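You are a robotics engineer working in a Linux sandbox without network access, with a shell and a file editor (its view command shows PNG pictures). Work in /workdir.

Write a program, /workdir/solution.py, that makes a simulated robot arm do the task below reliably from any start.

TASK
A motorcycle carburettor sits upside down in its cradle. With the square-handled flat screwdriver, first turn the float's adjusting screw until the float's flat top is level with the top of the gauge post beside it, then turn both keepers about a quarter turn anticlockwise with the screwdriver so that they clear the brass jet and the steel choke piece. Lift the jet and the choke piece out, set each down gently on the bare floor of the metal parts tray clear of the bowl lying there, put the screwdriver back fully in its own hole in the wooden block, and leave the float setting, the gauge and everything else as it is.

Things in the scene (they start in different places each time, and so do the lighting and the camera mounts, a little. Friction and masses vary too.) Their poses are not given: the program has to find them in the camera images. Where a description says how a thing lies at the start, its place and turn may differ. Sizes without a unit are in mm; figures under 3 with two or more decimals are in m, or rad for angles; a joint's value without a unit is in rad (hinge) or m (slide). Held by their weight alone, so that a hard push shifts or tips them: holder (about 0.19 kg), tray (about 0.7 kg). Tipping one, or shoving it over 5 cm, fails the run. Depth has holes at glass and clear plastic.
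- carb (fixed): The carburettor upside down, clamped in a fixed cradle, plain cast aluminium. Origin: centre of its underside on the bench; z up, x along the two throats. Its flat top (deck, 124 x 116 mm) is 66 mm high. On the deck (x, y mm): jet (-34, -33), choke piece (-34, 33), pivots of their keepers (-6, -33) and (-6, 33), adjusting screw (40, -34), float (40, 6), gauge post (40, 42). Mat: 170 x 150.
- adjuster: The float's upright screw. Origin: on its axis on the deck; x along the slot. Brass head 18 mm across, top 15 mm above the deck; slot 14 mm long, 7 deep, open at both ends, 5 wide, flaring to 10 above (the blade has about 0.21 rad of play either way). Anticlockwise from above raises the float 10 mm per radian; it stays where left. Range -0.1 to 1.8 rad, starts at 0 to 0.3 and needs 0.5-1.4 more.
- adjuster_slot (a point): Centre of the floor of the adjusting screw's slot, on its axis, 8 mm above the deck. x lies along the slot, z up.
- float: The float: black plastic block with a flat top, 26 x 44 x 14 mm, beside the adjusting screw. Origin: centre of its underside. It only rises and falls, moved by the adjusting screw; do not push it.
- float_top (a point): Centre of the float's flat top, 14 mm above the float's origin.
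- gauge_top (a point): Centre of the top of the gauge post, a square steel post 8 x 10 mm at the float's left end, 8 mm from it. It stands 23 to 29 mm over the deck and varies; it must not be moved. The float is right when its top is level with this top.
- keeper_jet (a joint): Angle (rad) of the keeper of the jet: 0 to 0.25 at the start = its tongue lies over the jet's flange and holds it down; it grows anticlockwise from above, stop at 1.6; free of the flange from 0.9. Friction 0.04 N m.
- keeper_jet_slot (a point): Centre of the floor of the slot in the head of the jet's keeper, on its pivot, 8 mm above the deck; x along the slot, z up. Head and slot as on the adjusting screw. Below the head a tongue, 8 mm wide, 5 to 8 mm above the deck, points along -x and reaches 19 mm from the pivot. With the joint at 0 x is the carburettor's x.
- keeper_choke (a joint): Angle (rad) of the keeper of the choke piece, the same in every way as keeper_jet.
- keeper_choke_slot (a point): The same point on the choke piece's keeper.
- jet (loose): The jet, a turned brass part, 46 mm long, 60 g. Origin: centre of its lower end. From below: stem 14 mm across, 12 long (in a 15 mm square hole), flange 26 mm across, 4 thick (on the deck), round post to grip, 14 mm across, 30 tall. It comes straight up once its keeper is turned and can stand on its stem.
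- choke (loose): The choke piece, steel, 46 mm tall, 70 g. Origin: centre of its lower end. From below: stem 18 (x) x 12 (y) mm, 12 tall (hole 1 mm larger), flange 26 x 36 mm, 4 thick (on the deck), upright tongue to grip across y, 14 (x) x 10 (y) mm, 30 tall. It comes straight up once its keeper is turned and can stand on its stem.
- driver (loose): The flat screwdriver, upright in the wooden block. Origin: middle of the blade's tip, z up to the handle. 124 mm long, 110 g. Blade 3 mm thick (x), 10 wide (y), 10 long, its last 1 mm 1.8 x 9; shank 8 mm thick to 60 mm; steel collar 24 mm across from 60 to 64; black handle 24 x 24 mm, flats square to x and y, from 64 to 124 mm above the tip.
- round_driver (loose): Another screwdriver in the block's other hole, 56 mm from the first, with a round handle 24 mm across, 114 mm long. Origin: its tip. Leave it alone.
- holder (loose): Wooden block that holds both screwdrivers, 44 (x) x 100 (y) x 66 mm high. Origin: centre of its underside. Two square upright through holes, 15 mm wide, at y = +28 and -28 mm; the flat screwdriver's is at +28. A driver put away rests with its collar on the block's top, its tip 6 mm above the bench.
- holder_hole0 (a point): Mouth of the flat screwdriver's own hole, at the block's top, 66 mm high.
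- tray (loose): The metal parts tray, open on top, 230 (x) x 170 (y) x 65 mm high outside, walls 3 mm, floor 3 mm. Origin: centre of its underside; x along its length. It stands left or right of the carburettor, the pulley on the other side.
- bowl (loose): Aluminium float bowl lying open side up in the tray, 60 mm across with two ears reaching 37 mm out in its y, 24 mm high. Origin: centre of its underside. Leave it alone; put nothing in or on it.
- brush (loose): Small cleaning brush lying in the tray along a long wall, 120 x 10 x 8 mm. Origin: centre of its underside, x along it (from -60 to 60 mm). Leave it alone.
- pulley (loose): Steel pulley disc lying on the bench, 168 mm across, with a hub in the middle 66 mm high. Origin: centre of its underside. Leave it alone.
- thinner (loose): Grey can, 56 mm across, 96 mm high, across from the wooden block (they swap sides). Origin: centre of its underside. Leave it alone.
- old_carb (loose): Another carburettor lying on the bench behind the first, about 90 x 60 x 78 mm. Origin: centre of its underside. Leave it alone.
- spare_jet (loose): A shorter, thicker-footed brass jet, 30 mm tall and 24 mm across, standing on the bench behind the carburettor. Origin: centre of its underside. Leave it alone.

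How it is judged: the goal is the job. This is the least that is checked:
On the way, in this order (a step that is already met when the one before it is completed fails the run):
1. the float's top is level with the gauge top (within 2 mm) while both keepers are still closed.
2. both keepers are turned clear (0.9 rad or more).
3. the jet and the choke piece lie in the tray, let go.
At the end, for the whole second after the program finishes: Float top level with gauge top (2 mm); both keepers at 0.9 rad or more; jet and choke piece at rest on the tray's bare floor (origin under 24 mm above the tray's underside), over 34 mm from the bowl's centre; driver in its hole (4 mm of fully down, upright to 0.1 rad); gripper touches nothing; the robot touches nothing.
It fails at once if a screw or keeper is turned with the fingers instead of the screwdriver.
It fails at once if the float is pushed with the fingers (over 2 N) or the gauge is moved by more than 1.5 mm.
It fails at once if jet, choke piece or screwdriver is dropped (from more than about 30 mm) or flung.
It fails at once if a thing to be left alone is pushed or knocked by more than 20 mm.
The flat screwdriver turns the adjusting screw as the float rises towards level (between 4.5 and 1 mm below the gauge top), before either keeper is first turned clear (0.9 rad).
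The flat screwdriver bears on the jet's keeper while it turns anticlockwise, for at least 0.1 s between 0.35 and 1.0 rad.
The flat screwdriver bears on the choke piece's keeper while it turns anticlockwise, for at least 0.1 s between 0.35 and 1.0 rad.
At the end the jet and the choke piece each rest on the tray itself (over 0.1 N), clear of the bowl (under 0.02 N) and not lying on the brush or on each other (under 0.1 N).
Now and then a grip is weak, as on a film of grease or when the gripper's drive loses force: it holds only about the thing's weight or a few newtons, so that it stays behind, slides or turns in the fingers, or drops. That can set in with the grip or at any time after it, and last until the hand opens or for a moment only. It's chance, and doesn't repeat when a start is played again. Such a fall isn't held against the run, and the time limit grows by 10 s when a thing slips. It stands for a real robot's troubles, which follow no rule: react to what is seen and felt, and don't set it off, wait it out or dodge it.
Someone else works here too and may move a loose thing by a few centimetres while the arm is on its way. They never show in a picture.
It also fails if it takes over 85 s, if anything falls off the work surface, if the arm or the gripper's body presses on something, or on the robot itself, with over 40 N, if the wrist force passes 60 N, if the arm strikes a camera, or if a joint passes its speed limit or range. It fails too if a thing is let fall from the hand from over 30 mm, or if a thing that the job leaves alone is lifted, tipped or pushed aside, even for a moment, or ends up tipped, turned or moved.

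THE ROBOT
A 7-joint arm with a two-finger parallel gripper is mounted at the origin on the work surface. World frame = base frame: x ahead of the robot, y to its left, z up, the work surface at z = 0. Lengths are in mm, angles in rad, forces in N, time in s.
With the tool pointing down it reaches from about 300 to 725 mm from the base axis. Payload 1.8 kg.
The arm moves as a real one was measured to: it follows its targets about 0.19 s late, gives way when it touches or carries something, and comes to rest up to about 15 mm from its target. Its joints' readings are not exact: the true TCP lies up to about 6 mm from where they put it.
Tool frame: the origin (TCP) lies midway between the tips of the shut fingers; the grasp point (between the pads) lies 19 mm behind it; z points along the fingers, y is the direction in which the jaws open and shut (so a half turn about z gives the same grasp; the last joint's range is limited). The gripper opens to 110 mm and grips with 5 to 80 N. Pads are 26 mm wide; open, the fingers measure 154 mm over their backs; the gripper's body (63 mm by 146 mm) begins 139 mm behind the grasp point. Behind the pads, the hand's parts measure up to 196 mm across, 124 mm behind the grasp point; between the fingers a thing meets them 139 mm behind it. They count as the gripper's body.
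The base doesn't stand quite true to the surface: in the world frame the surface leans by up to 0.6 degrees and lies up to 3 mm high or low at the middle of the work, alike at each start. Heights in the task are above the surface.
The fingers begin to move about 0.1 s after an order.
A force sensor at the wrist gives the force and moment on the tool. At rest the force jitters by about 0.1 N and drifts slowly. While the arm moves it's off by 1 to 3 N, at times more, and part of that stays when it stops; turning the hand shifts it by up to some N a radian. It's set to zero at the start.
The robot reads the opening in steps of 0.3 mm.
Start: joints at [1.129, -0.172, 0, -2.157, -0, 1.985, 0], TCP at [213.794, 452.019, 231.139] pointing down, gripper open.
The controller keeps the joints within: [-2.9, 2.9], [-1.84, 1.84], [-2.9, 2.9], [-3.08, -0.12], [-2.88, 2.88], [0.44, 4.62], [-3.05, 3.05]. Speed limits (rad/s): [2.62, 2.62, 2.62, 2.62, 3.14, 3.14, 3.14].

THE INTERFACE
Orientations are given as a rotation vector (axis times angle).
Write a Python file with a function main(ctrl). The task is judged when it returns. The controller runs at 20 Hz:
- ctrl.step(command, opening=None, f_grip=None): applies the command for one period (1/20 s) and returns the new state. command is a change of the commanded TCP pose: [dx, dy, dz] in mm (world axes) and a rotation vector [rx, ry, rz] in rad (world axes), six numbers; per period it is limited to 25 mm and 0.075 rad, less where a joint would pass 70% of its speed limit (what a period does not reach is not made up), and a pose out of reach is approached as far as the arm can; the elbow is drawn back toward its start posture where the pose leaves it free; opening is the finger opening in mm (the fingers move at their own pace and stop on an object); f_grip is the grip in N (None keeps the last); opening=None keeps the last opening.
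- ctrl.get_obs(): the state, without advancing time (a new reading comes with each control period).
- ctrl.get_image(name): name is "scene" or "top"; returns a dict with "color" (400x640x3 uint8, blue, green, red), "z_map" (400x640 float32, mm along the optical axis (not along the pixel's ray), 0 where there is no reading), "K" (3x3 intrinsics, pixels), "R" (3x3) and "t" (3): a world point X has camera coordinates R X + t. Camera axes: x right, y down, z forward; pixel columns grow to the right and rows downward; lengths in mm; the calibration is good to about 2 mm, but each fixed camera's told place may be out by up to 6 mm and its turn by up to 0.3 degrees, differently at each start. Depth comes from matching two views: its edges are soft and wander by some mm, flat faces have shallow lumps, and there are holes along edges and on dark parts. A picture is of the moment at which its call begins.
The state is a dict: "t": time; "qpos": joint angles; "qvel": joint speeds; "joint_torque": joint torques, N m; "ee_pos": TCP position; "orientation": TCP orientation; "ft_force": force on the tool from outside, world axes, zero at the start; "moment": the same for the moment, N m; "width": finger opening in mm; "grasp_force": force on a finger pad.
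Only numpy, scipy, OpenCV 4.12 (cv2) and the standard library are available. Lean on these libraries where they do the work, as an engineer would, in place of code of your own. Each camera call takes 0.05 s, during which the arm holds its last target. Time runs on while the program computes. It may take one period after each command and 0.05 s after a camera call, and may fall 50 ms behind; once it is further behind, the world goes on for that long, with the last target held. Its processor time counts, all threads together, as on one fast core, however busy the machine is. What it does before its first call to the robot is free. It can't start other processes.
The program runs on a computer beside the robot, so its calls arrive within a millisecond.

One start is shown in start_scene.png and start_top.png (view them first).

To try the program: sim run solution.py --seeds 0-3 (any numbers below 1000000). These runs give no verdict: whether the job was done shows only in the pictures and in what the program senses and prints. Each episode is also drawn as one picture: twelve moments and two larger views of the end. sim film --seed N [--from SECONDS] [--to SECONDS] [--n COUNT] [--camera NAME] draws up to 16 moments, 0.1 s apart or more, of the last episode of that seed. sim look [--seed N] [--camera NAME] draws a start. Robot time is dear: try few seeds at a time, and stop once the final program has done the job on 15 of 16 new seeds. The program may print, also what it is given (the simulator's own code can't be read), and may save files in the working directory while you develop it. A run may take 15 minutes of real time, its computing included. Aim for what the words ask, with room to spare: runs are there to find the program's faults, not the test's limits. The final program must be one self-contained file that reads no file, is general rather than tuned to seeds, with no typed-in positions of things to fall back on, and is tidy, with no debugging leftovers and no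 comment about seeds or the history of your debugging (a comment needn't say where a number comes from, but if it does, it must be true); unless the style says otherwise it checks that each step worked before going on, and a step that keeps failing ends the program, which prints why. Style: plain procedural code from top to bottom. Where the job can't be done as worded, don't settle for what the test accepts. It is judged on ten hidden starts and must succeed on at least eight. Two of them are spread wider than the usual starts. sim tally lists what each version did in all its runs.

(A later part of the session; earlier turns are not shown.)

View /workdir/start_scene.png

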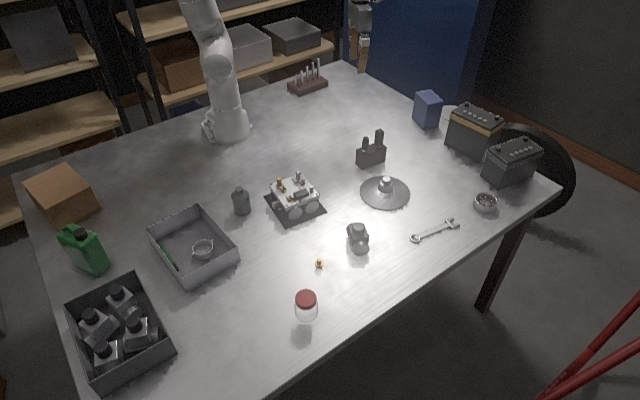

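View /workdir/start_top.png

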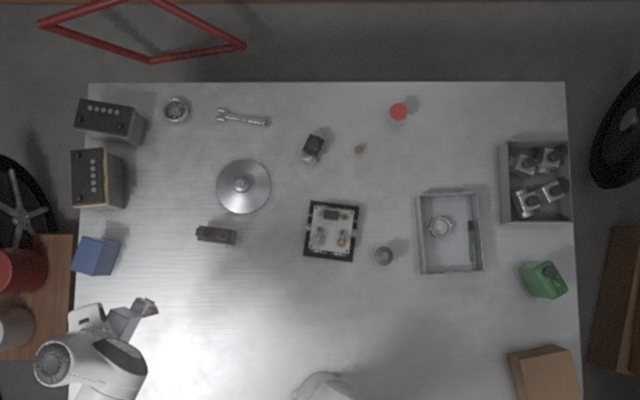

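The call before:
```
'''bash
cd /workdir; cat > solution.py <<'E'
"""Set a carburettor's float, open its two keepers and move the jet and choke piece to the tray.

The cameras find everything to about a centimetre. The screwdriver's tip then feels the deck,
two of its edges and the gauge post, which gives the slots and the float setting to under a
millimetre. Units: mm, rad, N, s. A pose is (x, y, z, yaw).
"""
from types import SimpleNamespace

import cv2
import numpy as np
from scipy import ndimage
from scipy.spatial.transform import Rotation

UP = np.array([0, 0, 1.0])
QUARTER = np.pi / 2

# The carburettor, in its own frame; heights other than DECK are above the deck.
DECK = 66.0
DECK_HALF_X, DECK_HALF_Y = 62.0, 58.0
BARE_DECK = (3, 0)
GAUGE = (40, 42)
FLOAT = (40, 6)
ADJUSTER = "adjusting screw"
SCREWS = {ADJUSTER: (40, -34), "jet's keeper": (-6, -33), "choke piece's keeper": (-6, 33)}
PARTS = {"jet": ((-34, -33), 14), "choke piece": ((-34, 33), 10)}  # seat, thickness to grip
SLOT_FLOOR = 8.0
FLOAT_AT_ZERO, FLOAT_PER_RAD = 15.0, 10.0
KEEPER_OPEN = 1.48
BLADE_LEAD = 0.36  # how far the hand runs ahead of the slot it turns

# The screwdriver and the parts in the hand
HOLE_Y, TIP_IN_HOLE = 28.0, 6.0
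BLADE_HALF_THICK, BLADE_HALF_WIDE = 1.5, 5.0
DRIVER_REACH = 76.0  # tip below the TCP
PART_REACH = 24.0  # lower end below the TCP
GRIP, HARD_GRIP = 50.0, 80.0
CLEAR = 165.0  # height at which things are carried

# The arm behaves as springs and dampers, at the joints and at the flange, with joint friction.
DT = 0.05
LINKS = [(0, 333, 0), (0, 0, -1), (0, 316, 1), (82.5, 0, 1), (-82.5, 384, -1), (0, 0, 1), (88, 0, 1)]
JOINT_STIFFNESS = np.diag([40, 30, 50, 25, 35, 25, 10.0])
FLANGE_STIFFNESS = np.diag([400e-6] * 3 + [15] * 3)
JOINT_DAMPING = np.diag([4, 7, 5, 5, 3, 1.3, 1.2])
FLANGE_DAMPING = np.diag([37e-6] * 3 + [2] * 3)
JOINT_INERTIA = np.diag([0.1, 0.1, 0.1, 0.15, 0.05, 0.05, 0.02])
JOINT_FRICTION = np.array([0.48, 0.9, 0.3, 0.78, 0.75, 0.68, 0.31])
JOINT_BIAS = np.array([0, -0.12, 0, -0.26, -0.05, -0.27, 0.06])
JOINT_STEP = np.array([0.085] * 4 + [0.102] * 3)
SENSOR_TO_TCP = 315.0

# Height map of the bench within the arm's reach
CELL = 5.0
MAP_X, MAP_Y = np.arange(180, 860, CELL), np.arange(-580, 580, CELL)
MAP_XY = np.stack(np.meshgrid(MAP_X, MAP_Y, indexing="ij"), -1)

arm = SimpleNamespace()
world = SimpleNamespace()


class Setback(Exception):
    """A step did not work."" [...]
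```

```text
1798 0.99 -0.0 0.15 [51.68 14.39] [10.12 15.14 13.67] [128.78 112.43] sup 0.7 0.7 0.1
1982 0.97 0.14 -0.14 [22.65 14.7 ] [10.03 12.36 13.37] [127.96 114.32] sup 0.8 0.6 0.1 0.1 [5] 0.6 [5] 0.7 [7] 0.6[(array([184., 193.,  -0.]), 100, 37), (array([247., 119.,   3.]), 625, 57), (array([219., 195.,  -1.]), 350, 44), (array([283., 198.,  -1.]), 375, 72), (array([311., -63.,  -0.]), 925, 128), (array([280.,   0.,  -1.]), 125, 43), (array([285.,  43.,   1.]), 150, 42), (array([285.,  81.,  -1.]), 175, 45), (array([285., 108.,   2.]), 100, 24), (array([321., 212.,   1.]), 275, 43), (array([387., 210.,  39.]), 575, 71), (array([394., -83.,  -0.]), 750, 134), (array([ 375., -577.,   24.]), 100, 64), (array([434., 188.,   2.]), 600, 79), (array([ 444., -253.,   10.]), 125, 19), (array([447., 163.,  -0.]), 300, 105), (array([492.,  98.,   2.]), 1275, 139), (array([495., -97.,  -1.]), 750, 144), (array([ 468., -413.,    9.]), 100, 17), (array([ 487., -350.,    3.]), 775, 40), (array([ 514., -280.,    2.]), 1025, 42), (array([ 512., -529.,   33.]), 125, 33), (array([ 517., -575.,   12.]), 225, 28), (array([ 517., -227.,   16.]), 125, 24), (array([551.,  84.,  50.]), 275, 11), (array([ 555., -107.,    0.]), 275, 45), (array([556.,  39.,  68.]), 200, 68), (array([573.,  20.,  79.]), 1325, 54), (array([580., -83.,  -2.]), 300, 47), (array([590., -22.,  69.]), 200, 32), (array([ 595., -526.,    3.]), 100, 48), (array([603.,  87.,  16.]), 175, 32), (array([604., -54.,   1.]), 150, 40), (array([609., -39.,   5.]), 125, 38), (array([ 641., -236.,   15.]), 150, 30), (array([ 672., -567.,   80.]), 125, 13), (array([ 684., -246.,   12.]), 200, 29), (array([ 733., -558.,   26.]), 100, 20), (array([763.,  43.,  29.]), 175, 26)]
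3311 0.94 -0.21 -0.08 [-55.9   27.49] [ 8.66 14.08 13.14] [130.03 109.53] sup 0.7 0.6 0.0 0.1 [5] 0.0 [0] 0.0 [0] 0.1[(array([188., 140.,  -3.]), 125, 25), (array([191., -66.,  -0.]), 225, 32), (array([ 201., -120.,    0.]), 200, 46), (array([201., -48.,   1.]), 125, 99), (array([207.,  16.,   2.]), 250, 42), (array([218.,  54.,   2.]), 350, 96), (array([254., 133.,  -0.]), 1025, 115), (array([ 237., -147.,   -0.]), 575, 70), (array([ 320., -168.,   -1.]), 550, 27), (array([342., 124.,   0.]), 500, 146), (array([ 347., -356.,   16.]), 250, 33), (array([ 353., -571.,   46.]), 100, 80), (array([ 360., -202.,   20.]), 225, 18), (array([372.,  17.,   0.]), 550, 145), (array([373., 100.,   2.]), 100, 109), (array([ 408., -182.,    3.]), 550, 135), (array([385.,  74.,   0.]), 200, 24), (array([ 396., -407.,   22.]), 125, 46), (array([401.,  35.,  -1.]), 150, 40), (array([ 429., -197.,   28.]), 175, 77), (array([ 437., -209.,   14.]), 125, 29), (array([446.,   0.,  53.]), 375, 91), (array([ 462., -191.,    4.]), 425, 85), (array([468., 428.,   9.]), 1025, 63), (array([ 475., -246.,    3.]), 1025, 40), (array([475., -67.,  67.]), 200, 41), (array([486., 554.,  -0.]), 1025, 24), (array([485., -99.,  65.]), 300, 40), (array([487., 369.,  81.]), 200, 38), (array([ 495., -578.,   15.]), 100, 46), (array([ 496., -382.,   13.]), 125, 13), (array([ 497., -553.,   19.]), 200, 47), (array([ 503., -164.,   -1.]), 250, 76), (array([ 515., -319.,    2.]), 650, 38), (array([ 501., -140.,   20.]), 100, 40), (array([ 525., -525.,   17.]), 100, 16), (array([529., -71.,  81.]), 900, 13), (array([ 525., -136.,   23.]), 125, 16), (array([ 555., -221.,   12.]), 125, 30), (array([ 624., -529.,   44.]), 375, 27), (array([ 689., -569.,   45.]), 100, 31), (array([780., 557.,  64.]), 225, 52)]
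3701 0.95 -0.03 -0.26 [-15.05   4.21] [10.48 13.05 12.27] [128.08 116.82] sup 0.6 0.7 0.0 0.1 [0] 0.8 [0] 0.7 [0] 0.9[(array([202., 198.,   1.]), 350, 48), (array([203.,  35.,  -1.]), 975, 64), (array([225., 112.,  -1.]), 125, 23), (array([265., 210.,  -0.]), 300, 28), (array([269., 135.,  -1.]), 125, 18), (array([307., 218.,  -0.]), 250, 45), (array([302., 139.,   0.]), 125, 24), (array([374., 236.,   4.]), 975, 68), (array([ 352., -258.,   43.]), 650, 76), (array([352.,  44.,  -1.]), 650, 145), (array([349., 112.,   0.]), 300, 114), (array([368., -19.,  -1.]), 525, 74), (array([ 379., -241.,   14.]), 225, 51), (array([400., -48.,   0.]), 100, 48), (array([454., -50.,  -0.]), 550, 54), (array([433., 255.,  -1.]), 100, 13), (array([461., 243.,  -1.]), 275, 44), (array([488., 221.,  -1.]), 300, 40), (array([ 498., -570.,    5.]), 100, 49), (array([534., -59.,  -2.]), 775, 145), (array([ 508., -537.,   24.]), 275, 36), (array([508., 175.,   0.]), 500, 82), (array([549., 259.,  17.]), 300, 18), (array([575., 142.,  -1.]), 625, 68), (array([ 556., -530.,   -4.]), 150, 51), (array([ 563., -573.,   44.]), 125, 38), (array([560., 142.,  -2.]), 100, 116), (array([575., 257.,   5.]), 100, 39), (array([576., 426.,   6.]), 125, 28), (array([606., -74.,   1.]), 300, 46), (array([608., 435.,  35.]), 100, 11), (array([613., 114.,   1.]), 125, 44), (array([636., 377.,   2.]), 1175, 41), (array([633., -60.,   1.]), 125, 26), (array([642.,  31.,  73.]), 1675, 51), (array([631.,  91.,  19.]), 150, 61), (array([ 646., -539.,   56.]), 125, 13), (array([643., -43.,  12.]), 175, 61), (array([655., 309.,   4.]), 775, 40), (array([673.,  20.,  18.]), 150, 17), (array([771., 555.,  19.]), 100, 59)]
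3737 0.97 0.08 -0.07 [-16.87  21.93] [11.53 14.61 14.49] [126.79 109.32] sup 0.7 0.6
3959 1.02 -0.17 -0.06 [20.79  2.48] [ 9.39 13.22 14.98] [127.47 109.74] sup 0.6 0.7 0.1 0.1 [0] 0.6 [-] 0.6 [-] 0.7[(array([187.,   2.,  -0.]), 150, 46), (array([193., 248.,  -1.]), 475, 72), (array([212.,  10.,   1.]), 100, 15), (array([211., 262.,  -2.]), 150, 54), (array([225., 279.,  -0.]), 275, 37), (array([228.,  14.,   0.]), 100, 52), (array([254.,  30.,  -2.]), 200, 47), (array([254., 293.,  -1.]), 100, 28), (array([285., 303.,  -2.]), 175, 24), (array([ 288., -420.,   17.]), 325, 69), (array([ 295., -375.,   66.]), 425, 54), (array([295.,  91.,   2.]), 250, 45), (array([ 307., -337.,   20.]), 200, 40), (array([302., 158.,  -3.]), 400, 49), (array([317., 310.,  -0.]), 325, 49), (array([312., 213.,  -0.]), 125, 12), (array([345., 233.,  -1.]), 175, 32), (array([347., 314.,  -1.]), 100, 69), (array([368., 330.,   3.]), 300, 31), (array([379., 248.,  17.]), 375, 44), (array([384., 402.,  26.]), 125, 23), (array([404., 343.,   3.]), 250, 35), (array([408., 396.,   3.]), 125, 32), (array([418., 224.,   7.]), 125, 39), (array([432., 150.,  71.]), 350, 37), (array([443., 357.,   1.]), 450, 57), (array([461.,  96.,  -1.]), 275, 49), (array([472., 391.,  18.]), 350, 35), (array([510., 376.,   1.]), 425, 49), (array([494.,  77.,  -2.]), 125, 26), (array([ 534., -573.,   50.]), 200, 34), (array([549.,  72.,   4.]), 275, 29), (array([538., 363.,   1.]), 150, 28), (array([565., 328.,   2.]), 275, 37), (array([ 581., -533.,   30.]), 325, 34), (array([580., 269.,   3.]), 550, 134), (array([587.,  57.,  20.]), 175, 31), (array([612., 282.,   4.]), 350, 39), (array([617.,  59.,  43.]), 375, 70), (array([ 638., -300.,   19.]), 1525, 40), (array([ 633., -350.,    3.]), 900, 28), (array([646., 281.,  -3.]), 125, 28), (array([656.,  55.,  52.]), 250, 59), (array([675., 271.,   2.]), 100, 67), (array([703., 270.,   0.]), 600, 45), (array([730., 203.,  -1.]), 500, 81), (array([729., 120.,   0.]), 125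, 26), (array([728., 171.,  -2.]), 150, 35), (array([ 736., -539.,   18.]), 150, 45), (array([739.,  65.,  16.]), 125, 20), (array([767.,  71.,  59.]), 125, 19)]
4024 1.03 -0.21 -0.21 [68.97  2.39] [ 9.13 13.4  13.35] [127.77 109.2 ] sup 0.8 0.8 0.1 0.1 [0] 0.1 [0] 0.1 [0] 0.1[(array([182., 114.,   1.]), 175, 14), (array([197., 225.,   0.]), 250, 49), (array([207., 144.,  -5.]), 150, 18), (array([227., 232.,  -1.]), 200, 35), (array([305., 127.,  -0.]), 875, 140), (array([299., 238.,   1.]), 375, 48), (array([308.,  38.,   2.]), 500, 78), (array([326.,  -8.,   3.]), 150, 43), (array([327., 246.,   0.]), 100, 38), (array([ 327., -439.,   48.]), 125, 13), (array([ 340., -458.,   17.]), 150, 23), (array([372., -31.,  -1.]), 475, 150), (array([369., 294.,  14.]), 650, 57), (array([ 378., -278.,   -0.]), 2550, 27), (array([ 374., -570.,   34.]), 100, 36), (array([ 373., -442.,   15.]), 100, 17), (array([392., 255.,  -3.]), 150, 49), (array([398., 265.,  -1.]), 100, 14), (array([437., -40.,  -0.]), 225, 67), (array([422., 259.,  -1.]), 200, 32), (array([449., 241.,  -0.]), 175, 29), (array([471., 160.,  -0.]), 1150, 128), (array([481., -51.,  -2.]), 200, 25), (array([519., 158.,   0.]), 525, 60), (array([524., -61.,  -1.]), 100, 43), (array([ 543., -206.,    2.]), 750, 38), (array([564., -61.,  -1.]), 625, 82), (array([576., 125.,   2.]), 625, 48), (array([ 578., -271.,    3.]), 1000, 40), (array([602.,  12.,  76.]), 1900, 44), (array([595.,  61.,  65.]), 225, 42), (array([598.,  93.,  11.]), 200, 40), (array([ 609., -152.,   11.]), 125, 29), (array([ 630., -527.,   22.]), 300, 45), (array([637.,  24.,  32.]), 100, 21), (array([782., -23.,  26.]), 125, 31), (array([797., 561.,  58.]), 150, 19), (array([844., 568.,  45.]), 125, 65)]
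4037 1.20 -0.29 -0.16 [29.34 -0.62] [ 9.68 15.07 15.04] [130.71 112.69] sup 0.7 0.7 0.0 0.0 [0] 0.0 [0] 0.0 [0] 0.7[(array([184., -13.,  -0.]), 100, 53), (array([235.,  63.,   0.]), 475, 90), (array([ 225., -179.,   52.]), 875, 80), (array([ 213., -146.,   -2.]), 125, 52), (array([ 217., -101.,   -2.]), 575, 46), (array([224., -17.,   0.]), 275, 42), (array([225., -59.,  -1.]), 275, 69), (array([ 267., -220.,   -2.]), 225, 54), (array([290.,  70.,   1.]), 275, 130), (array([ 289., -234.,   -2.]), 200, 41), (array([ 319., -245.,   -3.]), 275, 16), (array([348.,  73.,  -1.]), 175, 18), (array([ 365., -233.,    0.]), 300, 50), (array([ 361., -578.,   66.]), 125, 39), (array([376.,  57.,  -1.]), 100, 22), (array([396., -45.,  -3.]), 625, 53), (array([393.,  36.,  -1.]), 225, 133), (array([403.,  19.,  -1.]), 100, 44), (array([ 420., -249.,    1.]), 125, 41), (array([430., -23.,   0.]), 175, 44), (array([425., 322.,  19.]), 250, 41), (array([ 434., -265.,    1.]), 150, 50), (array([429., 345.,  18.]), 150, 43), (array([ 445., -273.,    5.]), 100, 23), (array([ 468., -264.,   -2.]), 175, 38), (array([466., -35.,   4.]), 125, 24), (array([ 482., -105.,   66.]), 100, 81), (array([485., -51.,  25.]), 200, 55), (array([ 494., -249.,    1.]), 225, 43), (array([ 492., -123.,   64.]), 200, 37), (array([ 498., -575.,   21.]), 100, 30), (array([ 503., -167.,   65.]), 150, 44), (array([ 514., -229.,   -1.]), 225, 70), (array([ 517., -201.,   14.]), 150, 23), (array([531., 236.,   1.]), 675, 40), (array([ 554., -125.,   78.]), 1050, 14), (array([567., 166.,   3.]), 1525, 39), (array([ 563., -570.,   58.]), 100, 42), (array([ 582., -533.,   37.]), 250, 25), (array([ 587., -113.,   17.]), 125, 32), (array([587., -95.,  25.]), 175, 26), (array([680., 125.,  11.]), 475, 28), (array([713.,  25.,  36.]), 250, 29), (array([707., 282.,  23.]), 150, 21), (array([731., 245.,   7.]), 175, 13)]
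4269 1.08 0.1 -0.07 [-13.6  17.4] [10.21 13.69 14.62] [128.14 111.04] sup 0.6 0.6
5576 1.09 -0.21 -0.07 [8.22 1.4 ] [ 8.99 11.35 13.71] [129.05 108.93] sup 0.7 0.8 0.0 0.1 [0] 0.6 [0] 0.8 [5] 0.7[(array([181., 117.,  -3.]), 100, 22), (array([212., 217.,  -0.]), 425, 36), (array([210., 134.,   0.]), 350, 48), (array([248., 144.,  -1.]), 200, 20), (array([257., 220.,  -2.]), 275, 75), (array([279., 150.,  -0.]), 175, 30), (array([302.,  90.,   2.]), 675, 143), (array([297., 137.,   1.]), 125, 39), (array([306.,   3.,   1.]), 200, 55), (array([319., 233.,   4.]), 300, 44), (array([343., -33.,  -2.]), 500, 123), (array([342., 241.,   4.]), 175, 43), (array([ 356., -356.,   23.]), 275, 41), (array([371., 244.,   3.]), 425, 81), (array([376., -44.,  -2.]), 100, 26), (array([ 399., -265.,   16.]), 100, 14), (array([470., -57.,  -1.]), 1150, 141), (array([407., 248.,   1.]), 150, 41), (array([435., 234.,  -2.]), 350, 60), (array([465., 156.,  -0.]), 1225, 132), (array([467., -97.,  13.]), 100, 17), (array([513., 146.,   0.]), 575, 112), (array([ 504., -228.,    5.]), 750, 39), (array([ 504., -538.,   12.]), 225, 51), (array([505., 334.,  39.]), 100, 12), (array([530., -78.,   3.]), 100, 142), (array([544., -82.,   0.]), 150, 65), (array([560., -73.,  -0.]), 150, 37), (array([562., 124.,  -3.]), 325, 54), (array([ 572., -215.,   -0.]), 1225, 37), (array([579., -59.,   1.]), 150, 50), (array([591.,  21.,  76.]), 2250, 61), (array([580.,  92.,   4.]), 250, 68), (array([ 584., -274.,   15.]), 100, 22), (array([594., -39.,  68.]), 100, 29), (array([ 598., -574.,   17.]), 150, 21), (array([ 607., -132.,   12.]), 275, 36), (array([633.,  67.,  18.]), 250, 47)]
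6447 1.04 -0.17 0.01 [11.25 10.03] [ 8.92 11.78 14.3 ] [127.82 112.25] sup 0.8 0.7 0.1 0.1 [0] 0.6 [5] 0.7 [0] 0.8[(array([283.,  89.,  -0.]), 1700, 136), (array([ 188., -104.,   -2.]), 100, 24), (array([200., -91.,  -0.]), 125, 15), (array([232., -27.,  -1.]), 425, 39), (array([256.,   5.,  -2.]), 150, 34), (array([281.,  20.,  -0.]), 100, 57), (array([ 303., -324.,   97.]), 225, 30), (array([341.,  17.,  -2.]), 600, 73), (array([ 319., -367.,   79.]), 175, 39), (array([ 355., -138.,    1.]), 600, 58), (array([351., -75.,   1.]), 150, 27), (array([359., -36.,  -2.]), 200, 33), (array([ 391., -180.,    1.]), 250, 89), (array([404., 102.,  -1.]), 275, 63), (array([ 420., -192.,    1.]), 100, 33), (array([438., 110.,   1.]), 175, 22), (array([ 459., -190.,    2.]), 225, 118), (array([510.,  81.,  -0.]), 850, 49), (array([481., 230.,   3.]), 575, 42), (array([ 504., -200.,   -1.]), 150, 28), (array([ 529., -579.,   19.]), 150, 60), (array([539.,  14.,  -3.]), 425, 90), (array([ 581., -226.,    8.]), 525, 46), (array([581.,   3.,  -1.]), 100, 36), (array([597., -50.,  67.]), 250, 47), (array([594., -11.,   7.]), 250, 52), (array([619., 218.,   1.]), 1525, 44), (array([631., -95.,  74.]), 1550, 66), (array([ 621., -210.,    1.]), 100, 40), (array([629., -34.,  29.]), 100, 21), (array([ 634., -200.,   -2.]), 225, 56), (array([ 642., -151.,   53.]), 100, 29), (array([ 654., -183.,   -1.]), 350, 41), (array([ 662., -535.,   38.]), 100, 33), (array([824., 558.,  49.]), 375, 52), (array([ 839., -254.,   22.]), 150, 46)]
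```

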